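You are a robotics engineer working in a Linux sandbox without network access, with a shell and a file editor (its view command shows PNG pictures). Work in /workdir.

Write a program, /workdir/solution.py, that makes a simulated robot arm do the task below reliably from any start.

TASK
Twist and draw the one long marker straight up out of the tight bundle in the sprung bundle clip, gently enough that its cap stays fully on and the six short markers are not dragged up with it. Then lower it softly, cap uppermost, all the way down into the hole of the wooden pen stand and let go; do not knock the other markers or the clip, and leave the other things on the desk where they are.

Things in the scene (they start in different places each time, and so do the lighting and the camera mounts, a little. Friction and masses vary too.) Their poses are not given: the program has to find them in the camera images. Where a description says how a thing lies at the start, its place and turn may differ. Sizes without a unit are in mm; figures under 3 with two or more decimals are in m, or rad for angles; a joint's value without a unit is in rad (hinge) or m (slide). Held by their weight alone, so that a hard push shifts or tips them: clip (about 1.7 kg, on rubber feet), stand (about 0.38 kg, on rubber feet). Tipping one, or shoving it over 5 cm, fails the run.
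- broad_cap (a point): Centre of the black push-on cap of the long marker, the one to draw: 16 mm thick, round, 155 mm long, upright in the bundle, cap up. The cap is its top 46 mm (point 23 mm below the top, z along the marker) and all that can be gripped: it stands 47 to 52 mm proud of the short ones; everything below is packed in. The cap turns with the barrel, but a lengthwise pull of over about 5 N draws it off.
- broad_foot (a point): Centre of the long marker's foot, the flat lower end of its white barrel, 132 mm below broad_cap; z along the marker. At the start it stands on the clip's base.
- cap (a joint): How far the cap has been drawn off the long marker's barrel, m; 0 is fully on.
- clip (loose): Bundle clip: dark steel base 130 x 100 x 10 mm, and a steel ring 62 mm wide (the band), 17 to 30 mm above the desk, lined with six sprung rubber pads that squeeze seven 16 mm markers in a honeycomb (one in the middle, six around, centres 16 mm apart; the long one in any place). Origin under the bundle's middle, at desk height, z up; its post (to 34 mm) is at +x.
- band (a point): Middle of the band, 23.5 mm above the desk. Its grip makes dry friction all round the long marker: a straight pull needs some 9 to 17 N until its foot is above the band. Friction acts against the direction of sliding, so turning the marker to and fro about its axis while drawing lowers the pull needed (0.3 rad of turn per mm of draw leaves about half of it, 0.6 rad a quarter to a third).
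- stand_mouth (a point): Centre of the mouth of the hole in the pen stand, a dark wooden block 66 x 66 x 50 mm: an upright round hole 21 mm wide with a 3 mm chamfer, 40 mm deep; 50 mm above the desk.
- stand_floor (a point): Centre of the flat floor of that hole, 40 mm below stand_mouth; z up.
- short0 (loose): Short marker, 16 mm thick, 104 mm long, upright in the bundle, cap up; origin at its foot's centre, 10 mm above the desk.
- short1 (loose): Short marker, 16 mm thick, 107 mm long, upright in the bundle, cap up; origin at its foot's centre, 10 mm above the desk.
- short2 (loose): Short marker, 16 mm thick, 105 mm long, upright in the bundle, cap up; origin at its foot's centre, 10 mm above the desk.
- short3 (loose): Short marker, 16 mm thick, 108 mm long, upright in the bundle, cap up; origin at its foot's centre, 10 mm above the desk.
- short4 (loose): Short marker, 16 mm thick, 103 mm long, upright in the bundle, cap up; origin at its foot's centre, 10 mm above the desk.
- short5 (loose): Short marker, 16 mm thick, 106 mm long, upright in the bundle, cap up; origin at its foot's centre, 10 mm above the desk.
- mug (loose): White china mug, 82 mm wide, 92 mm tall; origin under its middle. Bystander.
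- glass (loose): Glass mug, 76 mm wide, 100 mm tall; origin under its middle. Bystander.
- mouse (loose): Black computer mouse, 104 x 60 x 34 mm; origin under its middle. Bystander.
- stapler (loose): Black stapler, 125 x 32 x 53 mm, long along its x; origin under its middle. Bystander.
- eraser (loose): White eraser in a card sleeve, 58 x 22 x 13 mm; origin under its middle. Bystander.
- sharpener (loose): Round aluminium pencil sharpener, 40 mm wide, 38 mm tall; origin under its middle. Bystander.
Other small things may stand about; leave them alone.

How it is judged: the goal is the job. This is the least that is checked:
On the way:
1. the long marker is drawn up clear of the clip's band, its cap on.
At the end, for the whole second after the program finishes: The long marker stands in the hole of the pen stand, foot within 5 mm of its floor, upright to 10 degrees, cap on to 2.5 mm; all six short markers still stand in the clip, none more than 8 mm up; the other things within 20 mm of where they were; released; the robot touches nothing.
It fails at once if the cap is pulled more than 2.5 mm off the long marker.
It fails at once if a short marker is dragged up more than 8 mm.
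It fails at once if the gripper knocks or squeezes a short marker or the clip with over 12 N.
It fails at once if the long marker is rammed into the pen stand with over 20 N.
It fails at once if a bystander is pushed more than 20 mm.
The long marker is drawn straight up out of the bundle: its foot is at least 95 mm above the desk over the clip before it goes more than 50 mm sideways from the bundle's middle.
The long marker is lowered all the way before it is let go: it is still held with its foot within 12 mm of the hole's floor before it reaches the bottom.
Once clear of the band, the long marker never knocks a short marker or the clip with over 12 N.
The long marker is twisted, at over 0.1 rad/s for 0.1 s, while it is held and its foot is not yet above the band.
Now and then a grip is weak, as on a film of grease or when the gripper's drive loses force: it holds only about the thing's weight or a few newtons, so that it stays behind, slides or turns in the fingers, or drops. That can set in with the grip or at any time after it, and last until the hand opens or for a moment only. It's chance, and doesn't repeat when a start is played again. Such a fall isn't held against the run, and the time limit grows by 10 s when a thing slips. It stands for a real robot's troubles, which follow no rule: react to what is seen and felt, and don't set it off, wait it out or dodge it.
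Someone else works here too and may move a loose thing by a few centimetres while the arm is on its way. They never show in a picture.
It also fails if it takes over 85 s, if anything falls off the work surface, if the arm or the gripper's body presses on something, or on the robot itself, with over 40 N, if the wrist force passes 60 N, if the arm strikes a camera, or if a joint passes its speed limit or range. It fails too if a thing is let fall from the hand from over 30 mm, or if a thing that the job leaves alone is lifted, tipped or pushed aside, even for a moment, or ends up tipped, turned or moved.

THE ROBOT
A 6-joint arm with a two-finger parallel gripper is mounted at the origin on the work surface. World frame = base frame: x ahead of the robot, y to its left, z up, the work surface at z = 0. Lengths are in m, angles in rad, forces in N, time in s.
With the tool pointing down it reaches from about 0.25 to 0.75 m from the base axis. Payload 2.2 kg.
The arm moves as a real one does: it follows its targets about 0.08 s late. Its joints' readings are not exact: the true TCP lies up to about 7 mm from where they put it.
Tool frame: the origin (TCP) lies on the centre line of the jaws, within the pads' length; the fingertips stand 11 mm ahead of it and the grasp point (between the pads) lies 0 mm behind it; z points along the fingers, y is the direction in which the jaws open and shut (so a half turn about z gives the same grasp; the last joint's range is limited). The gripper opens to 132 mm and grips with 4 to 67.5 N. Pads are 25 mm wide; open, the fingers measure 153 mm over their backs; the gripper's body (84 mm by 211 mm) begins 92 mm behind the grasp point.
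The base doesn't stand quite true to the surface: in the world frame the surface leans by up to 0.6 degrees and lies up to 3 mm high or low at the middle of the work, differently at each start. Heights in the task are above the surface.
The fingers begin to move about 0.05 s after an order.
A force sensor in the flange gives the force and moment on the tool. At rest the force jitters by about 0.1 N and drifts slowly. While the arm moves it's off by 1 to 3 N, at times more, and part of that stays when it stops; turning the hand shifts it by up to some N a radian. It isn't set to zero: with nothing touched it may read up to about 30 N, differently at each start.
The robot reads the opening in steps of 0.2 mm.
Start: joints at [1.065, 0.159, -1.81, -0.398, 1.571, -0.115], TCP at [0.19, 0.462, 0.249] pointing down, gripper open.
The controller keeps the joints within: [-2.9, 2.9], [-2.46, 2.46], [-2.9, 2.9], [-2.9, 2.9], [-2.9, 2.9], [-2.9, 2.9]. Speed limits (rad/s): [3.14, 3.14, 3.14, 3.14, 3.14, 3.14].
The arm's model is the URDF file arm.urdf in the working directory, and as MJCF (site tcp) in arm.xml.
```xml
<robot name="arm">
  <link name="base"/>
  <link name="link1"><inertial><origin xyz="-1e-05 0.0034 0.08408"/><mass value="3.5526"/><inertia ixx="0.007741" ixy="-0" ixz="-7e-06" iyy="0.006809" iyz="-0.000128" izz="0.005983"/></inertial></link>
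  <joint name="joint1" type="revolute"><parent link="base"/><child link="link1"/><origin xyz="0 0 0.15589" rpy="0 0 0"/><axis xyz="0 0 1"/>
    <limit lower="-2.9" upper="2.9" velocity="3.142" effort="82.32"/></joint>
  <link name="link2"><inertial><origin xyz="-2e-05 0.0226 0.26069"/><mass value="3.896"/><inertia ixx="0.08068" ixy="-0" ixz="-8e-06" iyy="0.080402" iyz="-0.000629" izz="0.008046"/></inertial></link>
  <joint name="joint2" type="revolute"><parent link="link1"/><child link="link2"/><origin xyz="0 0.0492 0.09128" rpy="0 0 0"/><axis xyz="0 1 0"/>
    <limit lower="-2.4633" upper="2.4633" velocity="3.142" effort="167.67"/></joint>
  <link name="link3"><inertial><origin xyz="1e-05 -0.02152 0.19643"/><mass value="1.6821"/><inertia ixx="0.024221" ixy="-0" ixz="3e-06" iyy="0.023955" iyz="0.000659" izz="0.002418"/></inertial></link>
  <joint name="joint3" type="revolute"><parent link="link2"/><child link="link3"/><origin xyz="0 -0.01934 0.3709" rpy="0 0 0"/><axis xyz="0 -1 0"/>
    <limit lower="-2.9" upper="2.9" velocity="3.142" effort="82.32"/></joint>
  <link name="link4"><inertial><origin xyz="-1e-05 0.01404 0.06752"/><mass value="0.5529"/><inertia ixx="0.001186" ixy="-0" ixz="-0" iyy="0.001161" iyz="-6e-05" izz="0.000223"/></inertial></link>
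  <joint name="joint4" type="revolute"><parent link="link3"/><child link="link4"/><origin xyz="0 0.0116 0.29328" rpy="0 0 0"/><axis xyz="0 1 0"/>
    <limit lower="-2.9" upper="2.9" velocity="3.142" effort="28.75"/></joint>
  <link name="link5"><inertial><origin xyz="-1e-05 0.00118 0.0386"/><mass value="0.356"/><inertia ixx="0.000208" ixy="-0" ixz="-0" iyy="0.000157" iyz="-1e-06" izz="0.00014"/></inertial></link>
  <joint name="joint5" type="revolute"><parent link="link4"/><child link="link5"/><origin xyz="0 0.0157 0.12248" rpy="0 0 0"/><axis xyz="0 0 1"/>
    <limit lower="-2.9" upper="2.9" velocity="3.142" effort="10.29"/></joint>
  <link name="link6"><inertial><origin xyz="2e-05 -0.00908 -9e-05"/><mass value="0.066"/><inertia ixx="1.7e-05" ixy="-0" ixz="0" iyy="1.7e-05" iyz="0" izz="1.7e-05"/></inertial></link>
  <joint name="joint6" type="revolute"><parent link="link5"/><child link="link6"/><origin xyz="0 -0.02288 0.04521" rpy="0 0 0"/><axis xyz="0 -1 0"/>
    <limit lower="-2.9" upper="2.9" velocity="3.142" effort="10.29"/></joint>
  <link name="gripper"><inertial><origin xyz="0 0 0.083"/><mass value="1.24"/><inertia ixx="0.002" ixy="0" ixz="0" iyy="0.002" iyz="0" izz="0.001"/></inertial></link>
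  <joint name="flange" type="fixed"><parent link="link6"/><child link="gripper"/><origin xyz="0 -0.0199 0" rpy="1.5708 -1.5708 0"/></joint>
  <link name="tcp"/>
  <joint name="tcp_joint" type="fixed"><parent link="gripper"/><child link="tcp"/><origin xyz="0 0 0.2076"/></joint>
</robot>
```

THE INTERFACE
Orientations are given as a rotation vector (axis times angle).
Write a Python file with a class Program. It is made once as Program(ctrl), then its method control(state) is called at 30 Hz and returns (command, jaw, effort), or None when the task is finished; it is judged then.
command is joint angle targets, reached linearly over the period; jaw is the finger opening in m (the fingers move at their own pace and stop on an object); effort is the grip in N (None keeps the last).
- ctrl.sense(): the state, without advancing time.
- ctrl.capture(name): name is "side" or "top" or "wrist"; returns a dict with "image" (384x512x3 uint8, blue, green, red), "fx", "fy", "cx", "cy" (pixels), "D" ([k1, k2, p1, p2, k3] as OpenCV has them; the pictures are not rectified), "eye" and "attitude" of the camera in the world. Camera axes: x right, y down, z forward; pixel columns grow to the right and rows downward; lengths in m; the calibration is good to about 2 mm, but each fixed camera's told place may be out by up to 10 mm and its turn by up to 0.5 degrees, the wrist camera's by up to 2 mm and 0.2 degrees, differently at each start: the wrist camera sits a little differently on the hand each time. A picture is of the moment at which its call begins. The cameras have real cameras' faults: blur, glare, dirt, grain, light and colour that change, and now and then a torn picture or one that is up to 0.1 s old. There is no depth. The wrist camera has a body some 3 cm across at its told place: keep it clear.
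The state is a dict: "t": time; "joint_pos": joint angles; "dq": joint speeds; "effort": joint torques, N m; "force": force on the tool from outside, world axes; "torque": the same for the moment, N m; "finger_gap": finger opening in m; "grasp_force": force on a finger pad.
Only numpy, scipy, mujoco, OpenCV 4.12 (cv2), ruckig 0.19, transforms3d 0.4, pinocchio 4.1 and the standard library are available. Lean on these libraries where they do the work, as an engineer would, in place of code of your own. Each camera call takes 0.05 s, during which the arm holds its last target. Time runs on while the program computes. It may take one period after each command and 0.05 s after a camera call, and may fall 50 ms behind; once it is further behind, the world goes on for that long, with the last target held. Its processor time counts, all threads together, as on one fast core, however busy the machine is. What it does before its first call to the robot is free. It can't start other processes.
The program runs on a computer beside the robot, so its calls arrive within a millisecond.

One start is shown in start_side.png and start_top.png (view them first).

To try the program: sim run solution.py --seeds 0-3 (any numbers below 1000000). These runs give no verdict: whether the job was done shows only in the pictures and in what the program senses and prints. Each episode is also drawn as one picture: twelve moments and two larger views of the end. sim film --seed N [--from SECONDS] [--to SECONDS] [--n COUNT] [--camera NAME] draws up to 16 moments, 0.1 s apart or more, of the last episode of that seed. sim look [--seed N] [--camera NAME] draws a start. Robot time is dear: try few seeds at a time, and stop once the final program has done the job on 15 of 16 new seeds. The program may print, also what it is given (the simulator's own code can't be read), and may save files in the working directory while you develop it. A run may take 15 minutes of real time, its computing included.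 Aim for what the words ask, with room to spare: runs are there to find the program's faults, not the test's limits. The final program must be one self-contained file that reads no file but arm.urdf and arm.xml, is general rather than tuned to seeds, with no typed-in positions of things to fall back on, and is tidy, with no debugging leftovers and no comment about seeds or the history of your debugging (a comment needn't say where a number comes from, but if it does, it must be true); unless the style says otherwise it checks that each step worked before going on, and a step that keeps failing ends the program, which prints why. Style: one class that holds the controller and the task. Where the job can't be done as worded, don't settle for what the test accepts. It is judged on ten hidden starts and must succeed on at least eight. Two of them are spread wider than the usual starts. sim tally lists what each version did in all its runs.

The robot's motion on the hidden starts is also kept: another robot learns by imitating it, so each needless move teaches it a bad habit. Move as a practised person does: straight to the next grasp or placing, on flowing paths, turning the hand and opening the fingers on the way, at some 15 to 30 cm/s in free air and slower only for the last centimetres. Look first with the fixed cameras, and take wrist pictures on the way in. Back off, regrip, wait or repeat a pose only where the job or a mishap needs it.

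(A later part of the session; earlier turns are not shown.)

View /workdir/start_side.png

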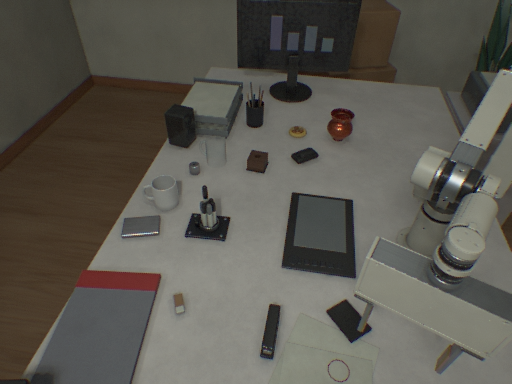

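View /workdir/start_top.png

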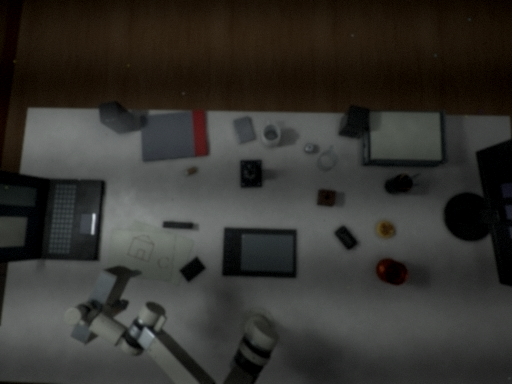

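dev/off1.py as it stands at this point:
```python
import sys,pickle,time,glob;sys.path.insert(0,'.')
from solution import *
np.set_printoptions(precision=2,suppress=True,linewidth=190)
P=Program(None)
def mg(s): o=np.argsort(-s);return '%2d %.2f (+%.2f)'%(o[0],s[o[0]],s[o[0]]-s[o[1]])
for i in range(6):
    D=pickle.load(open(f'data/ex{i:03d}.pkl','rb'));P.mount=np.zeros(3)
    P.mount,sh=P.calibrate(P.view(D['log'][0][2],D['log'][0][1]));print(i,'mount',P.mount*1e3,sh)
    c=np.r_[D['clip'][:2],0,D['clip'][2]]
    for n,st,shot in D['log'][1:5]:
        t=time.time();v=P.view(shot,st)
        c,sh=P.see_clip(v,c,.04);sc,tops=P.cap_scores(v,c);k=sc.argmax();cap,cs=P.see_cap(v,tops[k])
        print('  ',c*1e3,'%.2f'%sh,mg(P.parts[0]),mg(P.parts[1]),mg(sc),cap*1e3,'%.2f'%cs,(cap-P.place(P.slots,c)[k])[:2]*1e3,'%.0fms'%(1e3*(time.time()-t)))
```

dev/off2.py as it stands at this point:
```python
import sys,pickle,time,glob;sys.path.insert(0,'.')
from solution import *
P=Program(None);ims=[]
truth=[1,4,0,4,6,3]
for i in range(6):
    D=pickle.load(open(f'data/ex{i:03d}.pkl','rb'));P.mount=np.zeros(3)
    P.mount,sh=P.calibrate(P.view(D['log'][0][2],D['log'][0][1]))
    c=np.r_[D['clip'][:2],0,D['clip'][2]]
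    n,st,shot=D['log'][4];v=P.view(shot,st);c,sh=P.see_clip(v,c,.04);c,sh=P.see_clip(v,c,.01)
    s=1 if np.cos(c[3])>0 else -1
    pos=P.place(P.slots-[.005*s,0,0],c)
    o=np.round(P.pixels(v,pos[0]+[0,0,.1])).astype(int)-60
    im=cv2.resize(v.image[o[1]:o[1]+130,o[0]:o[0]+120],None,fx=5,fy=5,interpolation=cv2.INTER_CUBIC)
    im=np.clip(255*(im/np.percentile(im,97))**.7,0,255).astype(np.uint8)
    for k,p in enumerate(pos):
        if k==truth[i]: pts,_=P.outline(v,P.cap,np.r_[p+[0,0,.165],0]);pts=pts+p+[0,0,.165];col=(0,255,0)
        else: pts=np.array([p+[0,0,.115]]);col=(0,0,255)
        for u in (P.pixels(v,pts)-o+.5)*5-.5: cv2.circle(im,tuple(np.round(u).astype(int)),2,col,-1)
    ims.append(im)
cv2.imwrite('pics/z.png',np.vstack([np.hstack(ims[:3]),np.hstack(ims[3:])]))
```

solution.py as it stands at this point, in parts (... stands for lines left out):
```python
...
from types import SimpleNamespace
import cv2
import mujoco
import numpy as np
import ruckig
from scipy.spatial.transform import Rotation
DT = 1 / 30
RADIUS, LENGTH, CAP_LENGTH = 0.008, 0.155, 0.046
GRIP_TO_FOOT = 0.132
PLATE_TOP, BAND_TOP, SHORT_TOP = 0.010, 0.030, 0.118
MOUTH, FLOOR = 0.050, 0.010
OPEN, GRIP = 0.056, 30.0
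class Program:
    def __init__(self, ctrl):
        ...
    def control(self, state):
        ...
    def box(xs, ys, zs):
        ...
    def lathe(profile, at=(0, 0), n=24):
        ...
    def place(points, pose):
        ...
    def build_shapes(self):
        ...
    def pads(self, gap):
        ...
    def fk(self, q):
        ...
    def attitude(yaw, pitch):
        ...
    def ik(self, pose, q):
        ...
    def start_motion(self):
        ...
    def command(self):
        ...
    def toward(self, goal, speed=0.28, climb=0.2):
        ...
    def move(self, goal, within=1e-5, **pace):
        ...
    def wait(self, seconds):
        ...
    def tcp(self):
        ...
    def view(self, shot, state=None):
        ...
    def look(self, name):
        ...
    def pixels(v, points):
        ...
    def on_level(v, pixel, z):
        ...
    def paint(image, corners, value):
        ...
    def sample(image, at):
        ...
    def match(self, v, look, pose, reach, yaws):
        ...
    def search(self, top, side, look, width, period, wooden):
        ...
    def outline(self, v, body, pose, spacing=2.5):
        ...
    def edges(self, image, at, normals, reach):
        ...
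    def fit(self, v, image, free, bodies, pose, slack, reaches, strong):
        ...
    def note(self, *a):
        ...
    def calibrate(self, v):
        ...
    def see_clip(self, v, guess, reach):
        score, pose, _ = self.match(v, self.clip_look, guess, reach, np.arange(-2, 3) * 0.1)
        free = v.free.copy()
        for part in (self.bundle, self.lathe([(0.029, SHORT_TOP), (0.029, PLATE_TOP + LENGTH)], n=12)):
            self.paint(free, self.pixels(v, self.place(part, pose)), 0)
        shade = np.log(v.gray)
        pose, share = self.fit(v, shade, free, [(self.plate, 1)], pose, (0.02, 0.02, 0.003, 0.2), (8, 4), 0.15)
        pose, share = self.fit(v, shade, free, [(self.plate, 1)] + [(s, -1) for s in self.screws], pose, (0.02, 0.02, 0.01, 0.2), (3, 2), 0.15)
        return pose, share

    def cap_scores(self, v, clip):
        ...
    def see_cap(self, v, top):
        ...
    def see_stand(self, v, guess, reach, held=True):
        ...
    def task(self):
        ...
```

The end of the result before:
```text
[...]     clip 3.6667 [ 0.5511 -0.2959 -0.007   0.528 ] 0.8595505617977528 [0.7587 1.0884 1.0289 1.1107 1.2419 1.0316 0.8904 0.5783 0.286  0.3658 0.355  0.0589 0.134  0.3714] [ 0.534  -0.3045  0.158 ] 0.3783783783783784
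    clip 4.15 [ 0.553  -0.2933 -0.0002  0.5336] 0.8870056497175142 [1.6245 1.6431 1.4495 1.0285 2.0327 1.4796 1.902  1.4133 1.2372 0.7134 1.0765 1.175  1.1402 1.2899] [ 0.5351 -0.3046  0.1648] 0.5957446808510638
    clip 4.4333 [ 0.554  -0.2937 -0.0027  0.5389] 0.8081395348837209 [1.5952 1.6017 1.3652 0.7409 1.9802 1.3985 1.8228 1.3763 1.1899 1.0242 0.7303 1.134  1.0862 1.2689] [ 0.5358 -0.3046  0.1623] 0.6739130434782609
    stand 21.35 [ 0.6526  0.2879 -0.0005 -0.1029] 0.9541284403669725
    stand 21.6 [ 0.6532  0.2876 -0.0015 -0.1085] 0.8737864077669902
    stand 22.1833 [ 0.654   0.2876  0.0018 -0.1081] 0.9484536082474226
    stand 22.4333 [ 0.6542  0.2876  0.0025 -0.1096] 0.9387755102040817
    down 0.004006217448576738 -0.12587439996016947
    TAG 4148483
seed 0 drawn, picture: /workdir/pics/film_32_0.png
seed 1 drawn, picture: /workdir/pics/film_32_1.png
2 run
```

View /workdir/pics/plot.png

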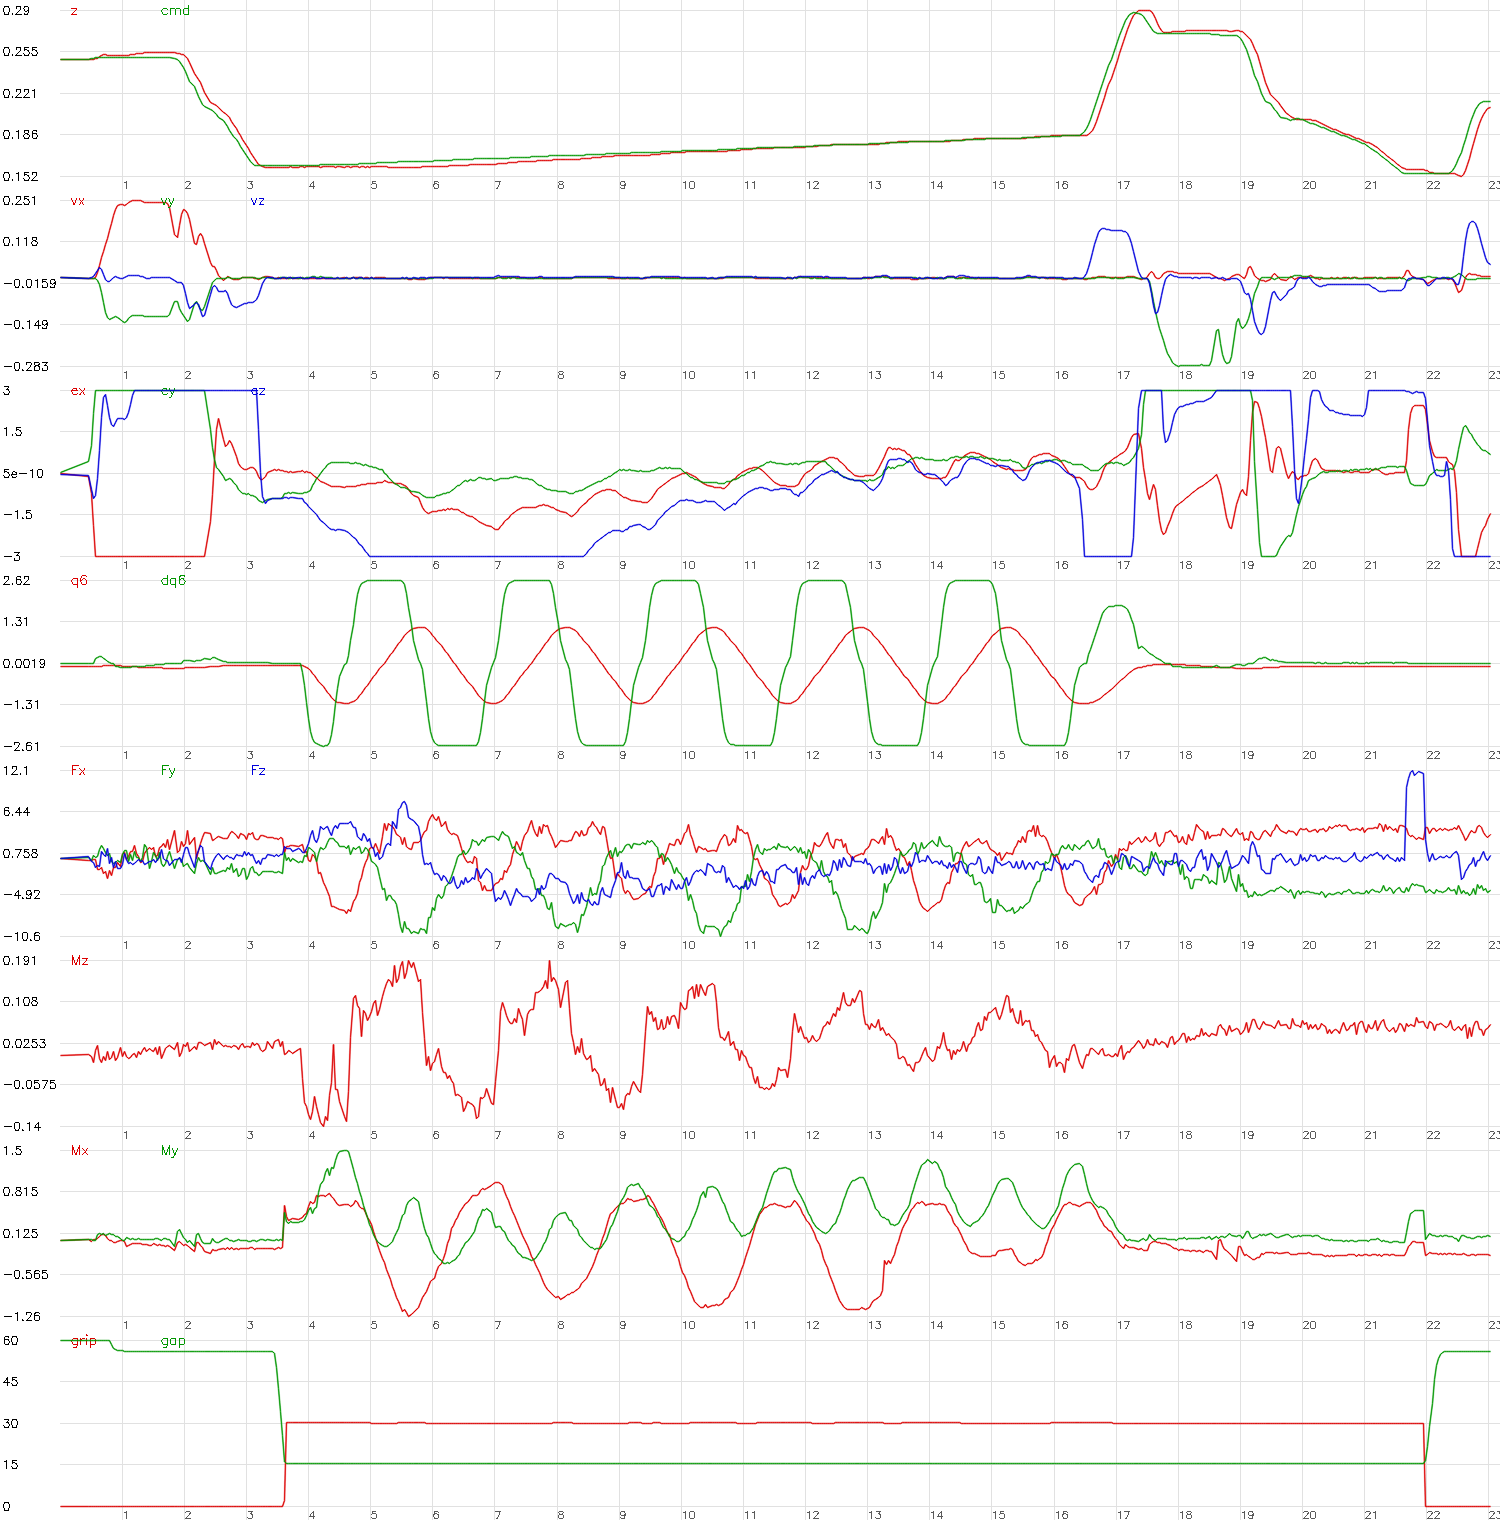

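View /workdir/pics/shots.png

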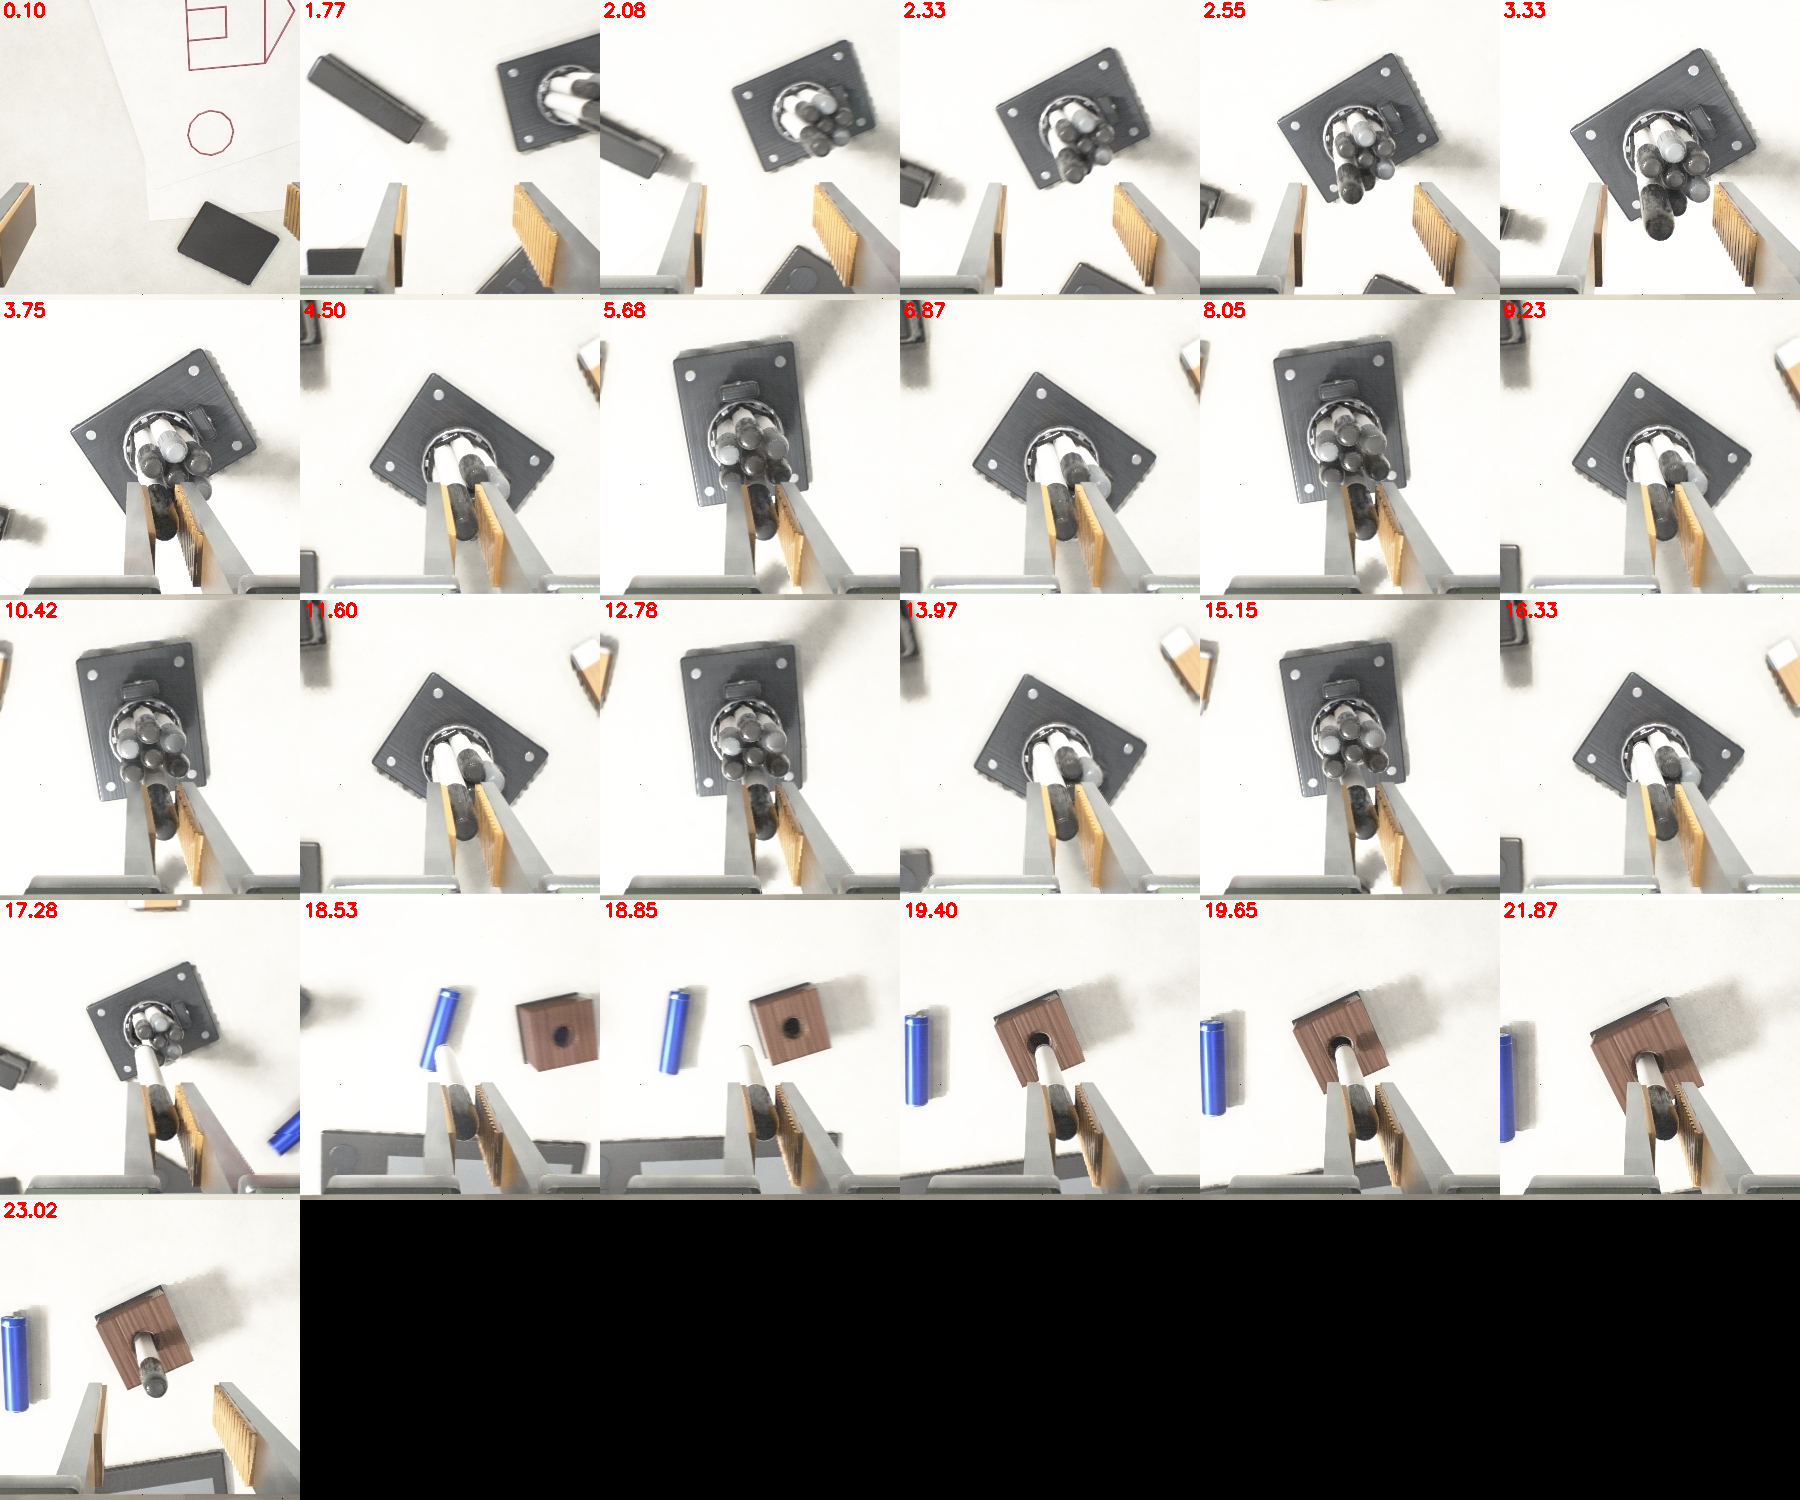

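```bash
cd /workdir; python dev/plot.py run001
```

View /workdir/pics/plot.png

View /workdir/pics/shots.png

View /workdir/pics/film_32_1.png

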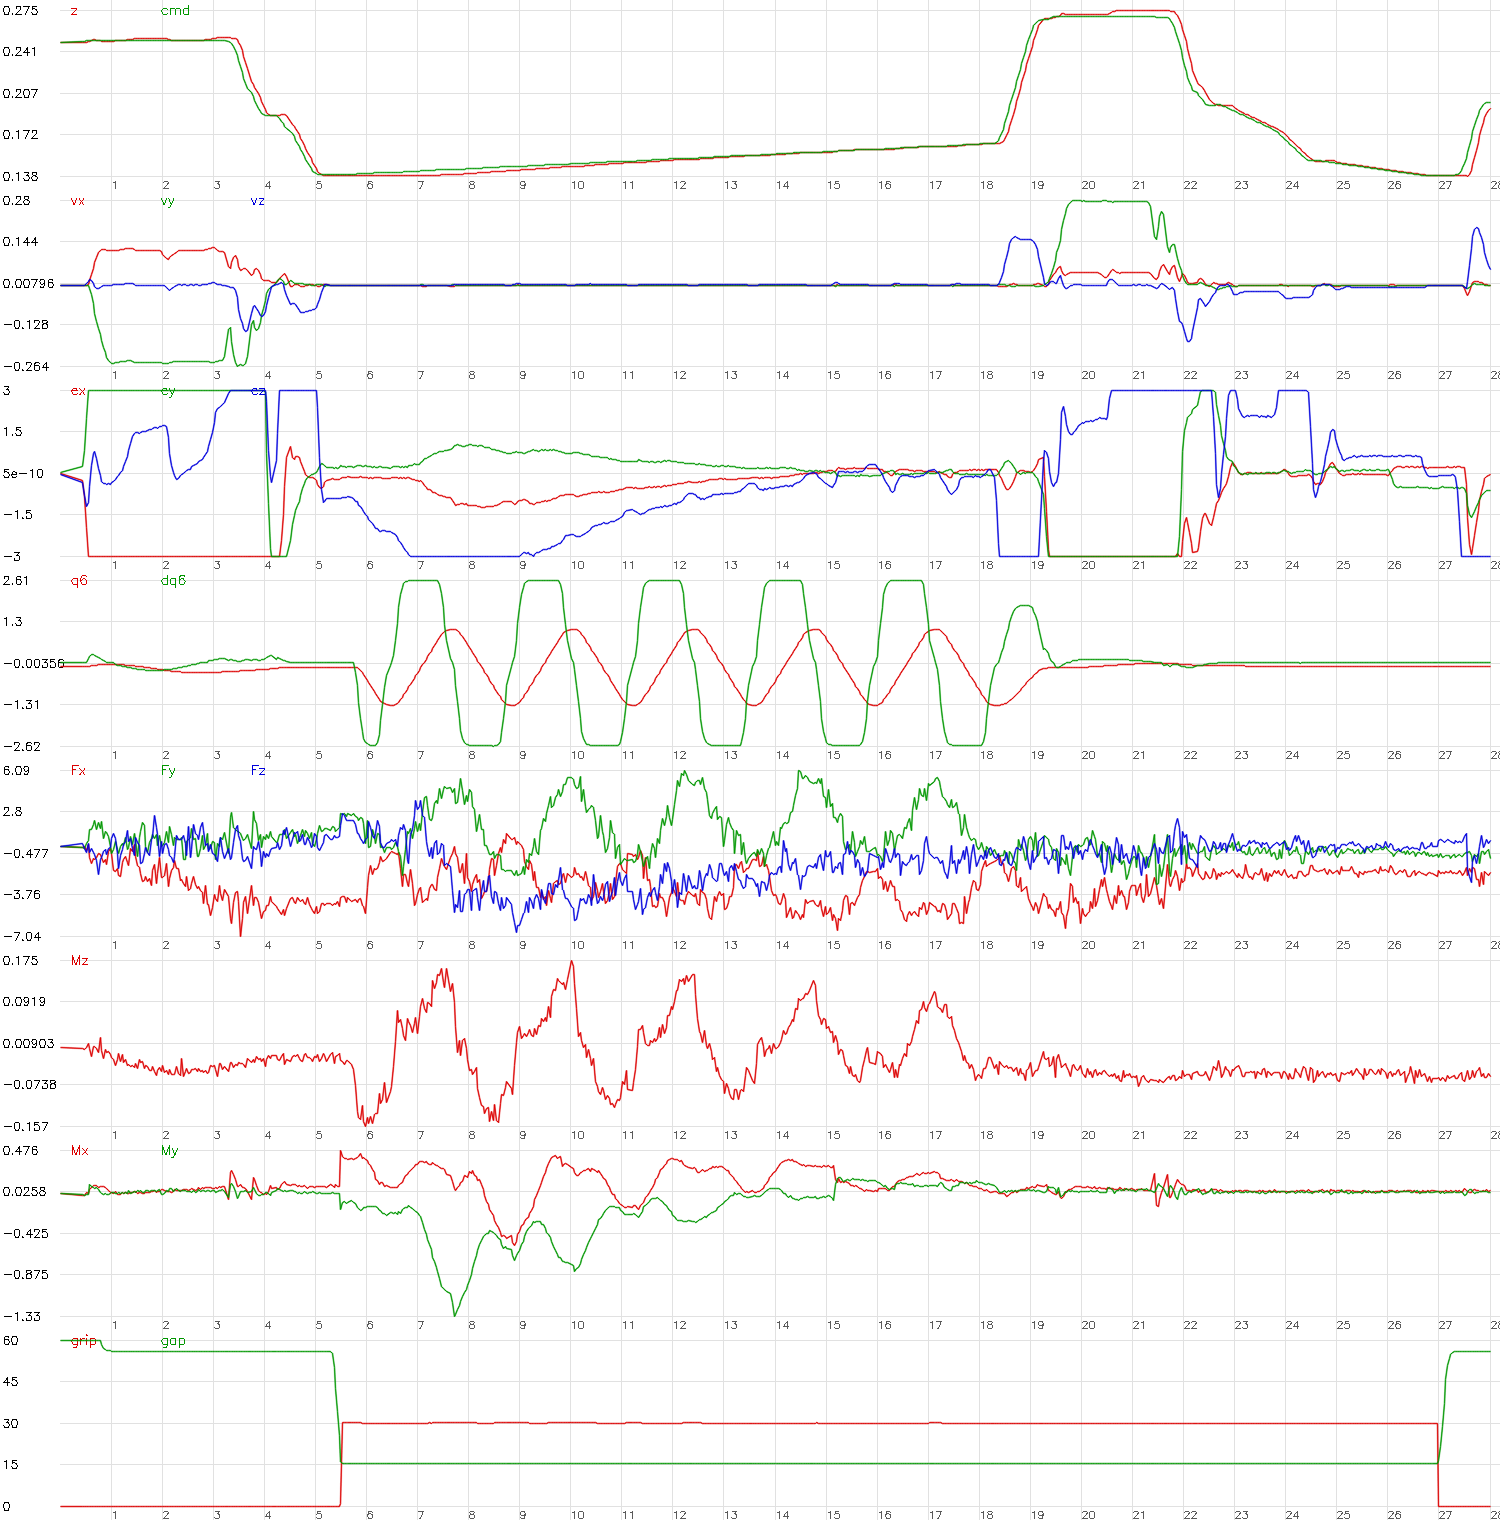

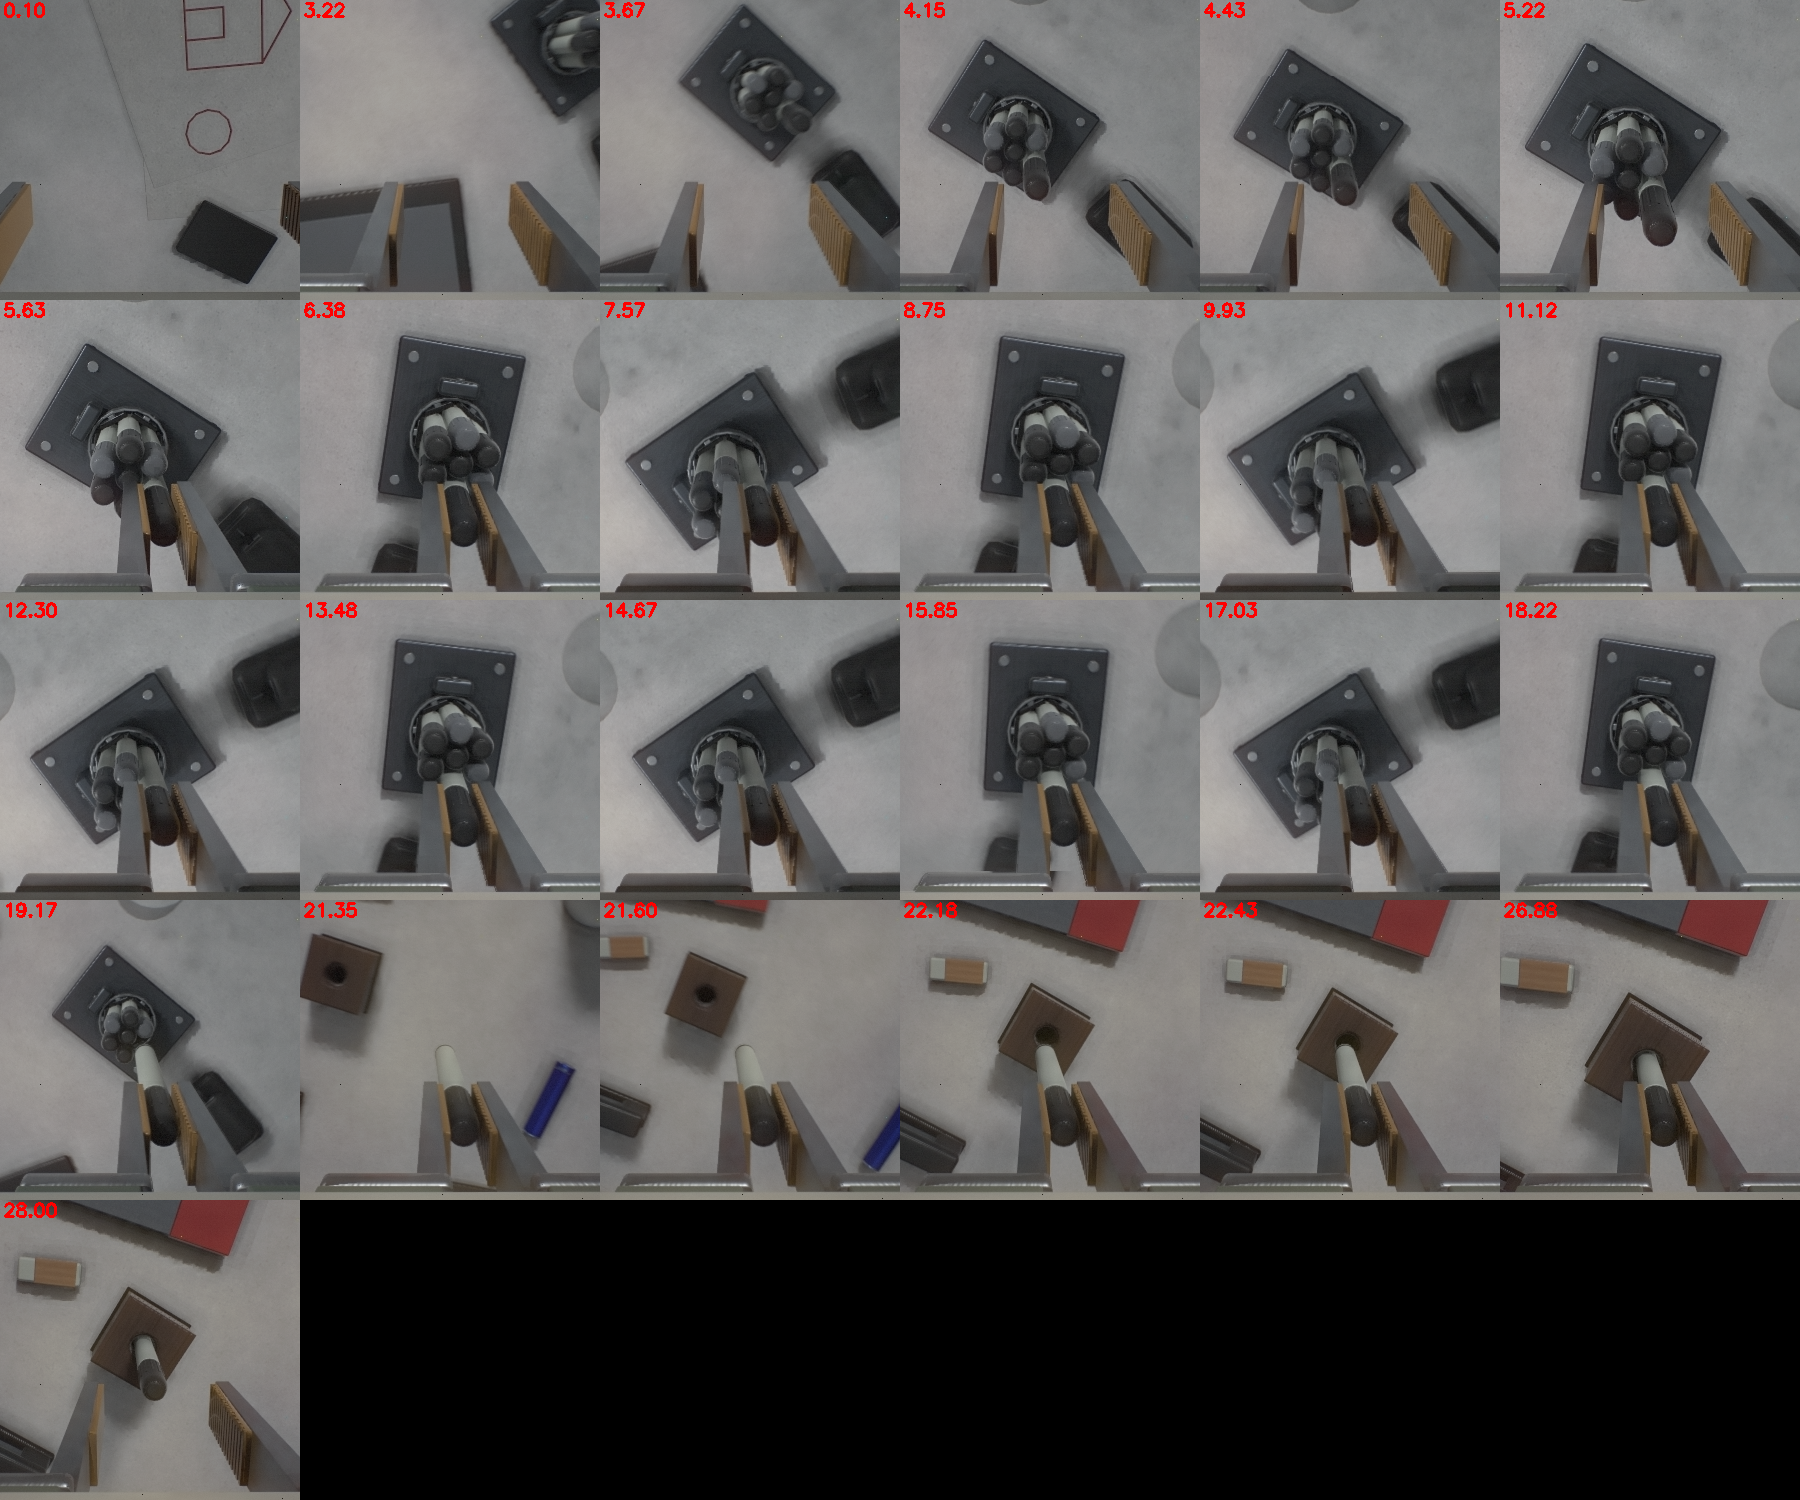

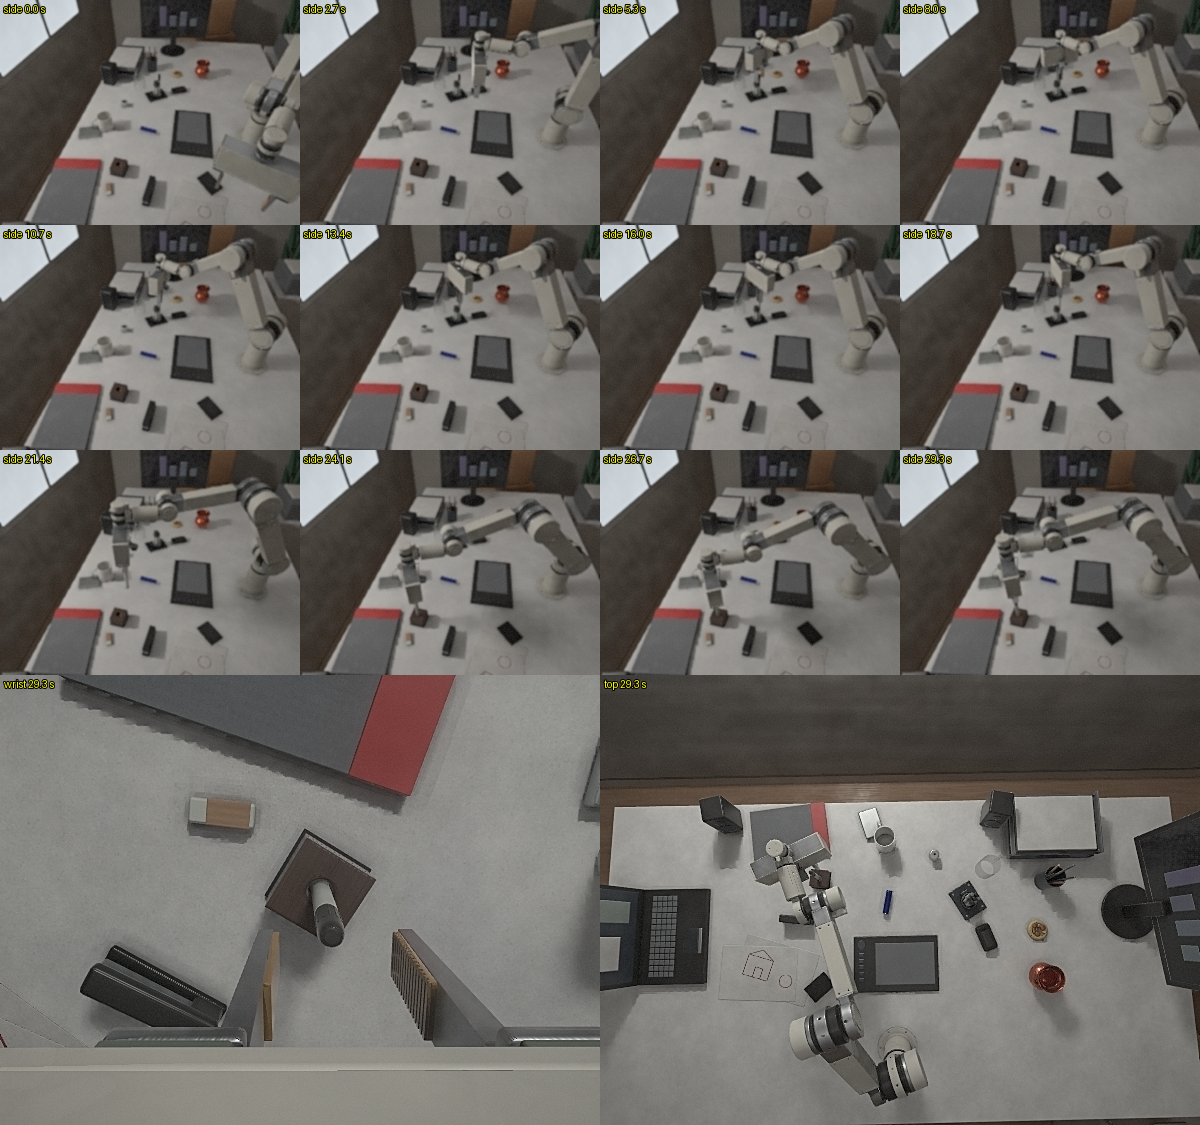

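```bash
cd /workdir; python - <<'E'
s=open('solution.py').read()
s=s.replace('''[(self.plate, 1)], pose, (0.02, 0.02, 0.003, 0.2), (8, 4), 0.15)''','''[(s, -1) for s in self.screws], pose, (0.004, 0.004, 0.004, 0.06), (6, 4, 2), 0.15)''').replace("pose, (0.02, 0.02, 0.01, 0.2), (3, 2), 0.15)","pose, (0.02, 0.02, 0.01, 0.2), (1.5, 1.5), 0.15)")
open('solution.py','w').write(s)
E
cat > dev/cal.py <<'E'
import sys,pickle,time,glob;sys.path.insert(0,'.')
from solution import *
from scipy.optimize import least_squares
np.set_printoptions(precision=2,suppress=True,linewidth=190)
P=Program(None)
for f in sys.argv[1:]:
    D=pickle.load(open(f'data/{f}.pkl','rb'));sh=D['shots'];P.mount=np.zeros(3)
    g=lambda n:[x for x in sh if x[0]==n]
    c=P.search(P.view(g('top')[0][2]),P.view(g('side')[0][2]),P.clip_look,.115,np.pi,0)[1]
    W=g('wrist');P.mount=P.calibrate(P.view(W[0][2],W[0][1]))[0];obs=[]
    for n,st,s in W[1:]:
        v=P.view(s,st)
        if np.linalg.norm(v.tcp[:2]-c[:2])>.2 or (obs and v.tcp[2]>.2 and v.gap<.02): break
        c,share=P.see_clip(v,c,.04);print('%.2f'%st['t'],c*1e3,'%.2f'%share)
        if v.tcp[2]<.2:
            free=v.free.copy();P.paint(free,P.pixels(v,P.place(P.bundle,c)),0)
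            for k,sc in enumerate(P.screws):
                p,s2=P.fit(v,np.log(v.gray),free,[(np.vstack([sc,sc]),-1)],c,(.01,.01,1e-6,1e-6),(2,2),.15) if 0 else (None,0)
                ctr=sc.mean(0);u=P.pixels(v,P.place(ctr,c));a=np.linspace(0,6.283,24,endpoint=False);nn=np.c_[np.cos(a),np.sin(a)];r=4.7
                if not P.sample(free,(u+7*nn)[None]).all(): continue
                for _ in range(3):
                    o,w=P.edges(np.log(v.gray),u+r*nn,-nn,2);x=least_squares(lambda x:(nn@x[:2]+x[2]+o)*(w>0.03),np.zeros(3),loss='cauchy',f_scale=.4).x;u=u+x[:2];r+=x[2]
                obs.append((v,k,u))
    def res(x):
        Rm=Rotation.from_euler('ZYX',x[3:6]).as_matrix();out=[]
        for v,k,u in obs:
            p=Rm@np.array([(-1,-1,1,1)[k]*x[6],(-1,1,-1,1)[k]*x[7],.011])+x[:3]
            out.append(P.pixels(v,p-v.hand@np.r_[x[8:10],0])-u)
        return np.concatenate(out)
    r=least_squares(res,np.r_[c,0,0,.051,.037,0,0],loss='soft_l1',f_scale=.3,x_scale=1e-3)
    print(f,'mount',P.mount*1e3,'pose',r.x[:6]*1e3,'screw',r.x[6:8]*1e3,'dmount',r.x[8:]*1e3,'rms',np.median(np.abs(r.fun)),len(obs))
E
python dev/cal.py run000 run001
cat > dev/calst.py <<'E'
import sys,pickle,time,glob;sys.path.insert(0,'.')
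from solution import *
np.set_printoptions(precision=2,suppress=True,linewidth=190)
P=Program(None);ims=[]
for i in range(6):
    D=pickle.load(open(f'data/ex{i:03d}.pkl','rb'));P.mount=np.zeros(3)
    P.mount,sh=P.calibrate(P.view(D['log'][0][2],D['log'][0][1]))
    s=np.r_[D['stand'][:2],0,D['stand'][2]];v=P.view(D['log'][7][2],D['log'][7][1]);s,_=P.see_stand(v,s,.04,False)
    o=np.round(P.pixels(v,s[:3]+[0,0,.04])).astype(int)-66
    im=cv2.resize(v.image[o[1]:o[1]+132,o[0]:o[0]+132],None,fx=5,fy=5,interpolation=cv2.INTER_CUBIC)
    im=np.clip(255*(im/np.percentile(im,97))**.7,0,255).astype(np.uint8)
    for b,col in((P.block[1::2],(0,255,0)),(P.sole,(0,0,255)),(P.lathe([(.0105,.047)]),(255,0,0))):
        pts=P.place(P.outline(v,b,s,4)[0],s)
        for u in (P.pixels(v,pts)-o+.5)*5-.5: cv2.circle(im,tuple(np.round(u).astype(int)),2,col,-1)
    ims.append(im)
cv2.imwrite('pics/z.png',np.vstack([np.hstack(ims[:3]),np.hstack(ims[3:])]))
E
python dev/calst.py
```

View /workdir/pics/z.png

```text
1.77 [ 556.78  246.6     4.05 2553.36] 0.89
2.08 [ 555.43  246.95    4.72 2553.61] 0.78
2.33 [ 555.1   247.17    4.05 2556.49] 0.85
2.55 [ 554.58  247.65    4.12 2558.78] 0.93
3.33 [ 554.55  247.57    4.17 2559.48] 0.94
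3.75 [ 554.54  247.59    4.34 2559.28] 0.95
4.50 [ 555.45  247.83    4.54 2561.19] 0.92
5.68 [ 554.27  248.49    3.99 2554.39] 0.91
6.87 [ 555.46  247.87    4.59 2561.05] 0.91
8.05 [ 554.28  248.47    4.02 2554.71] 0.90
9.23 [ 555.42  247.85    4.5  2561.46] 0.94
10.42 [ 554.31  248.47    4.01 2554.56] 0.89
11.60 [ 555.41  247.81    4.3  2561.25] 0.88
12.78 [ 554.5   248.54    2.76 2543.07] 0.83
13.97 [ 555.22  247.66    4.38 2562.89] 0.91
15.15 [ 554.32  248.45    3.77 2554.41] 0.89
16.33 [ 555.37  247.81    4.36 2560.82] 0.92
run000 mount [ 0.87 -0.82  0.36] pose [ 554.5   248.68    9.33 2559.76   -4.11   -5.1 ] screw [49.67 36.79] dmount [-0.38 -0.43] rms 0.0673853306323906 34
3.22 [ 554.31 -295.96   -2.52  538.28] 0.83
3.67 [ 553.84 -294.29   -5.39  530.53] 0.84
4.15 [ 553.13 -293.3     0.06  534.04] 0.95
4.43 [ 554.5  -293.62   -1.27  534.51] 0.83
5.22 [ 553.1  -293.4     0.18  534.92] 0.95
5.63 [ 553.1  -293.41    0.15  534.84] 0.96
6.38 [ 554.28 -293.91   -0.97  539.32] 0.91
7.57 [ 552.94 -292.16    0.2   534.8 ] 0.93
8.75 [ 554.26 -293.87   -0.96  541.04] 0.93
9.93 [ 552.91 -292.11    0.27  533.7 ] 0.92
11.12 [ 554.24 -293.87   -1.08  541.25] 0.93
12.30 [ 552.95 -292.13   -0.12  534.33] 0.91
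13.48 [ 554.24 -293.76   -1.55  542.75] 0.92
14.67 [ 552.96 -292.12   -0.02  534.16] 0.90
15.85 [ 554.21 -293.64   -2.25  544.38] 0.89
17.03 [ 552.89 -292.12    0.07  533.33] 0.93
18.22 [ 554.22 -293.85   -1.21  540.89] 0.93
run001 mount [ 0.59  1.06 -0.04] pose [ 553.62 -293.23    8.08  537.88   13.1    -3.37] screw [49.25 36.45] dmount [-0.98 -0.44] rms 0.1262414302786823 44
```

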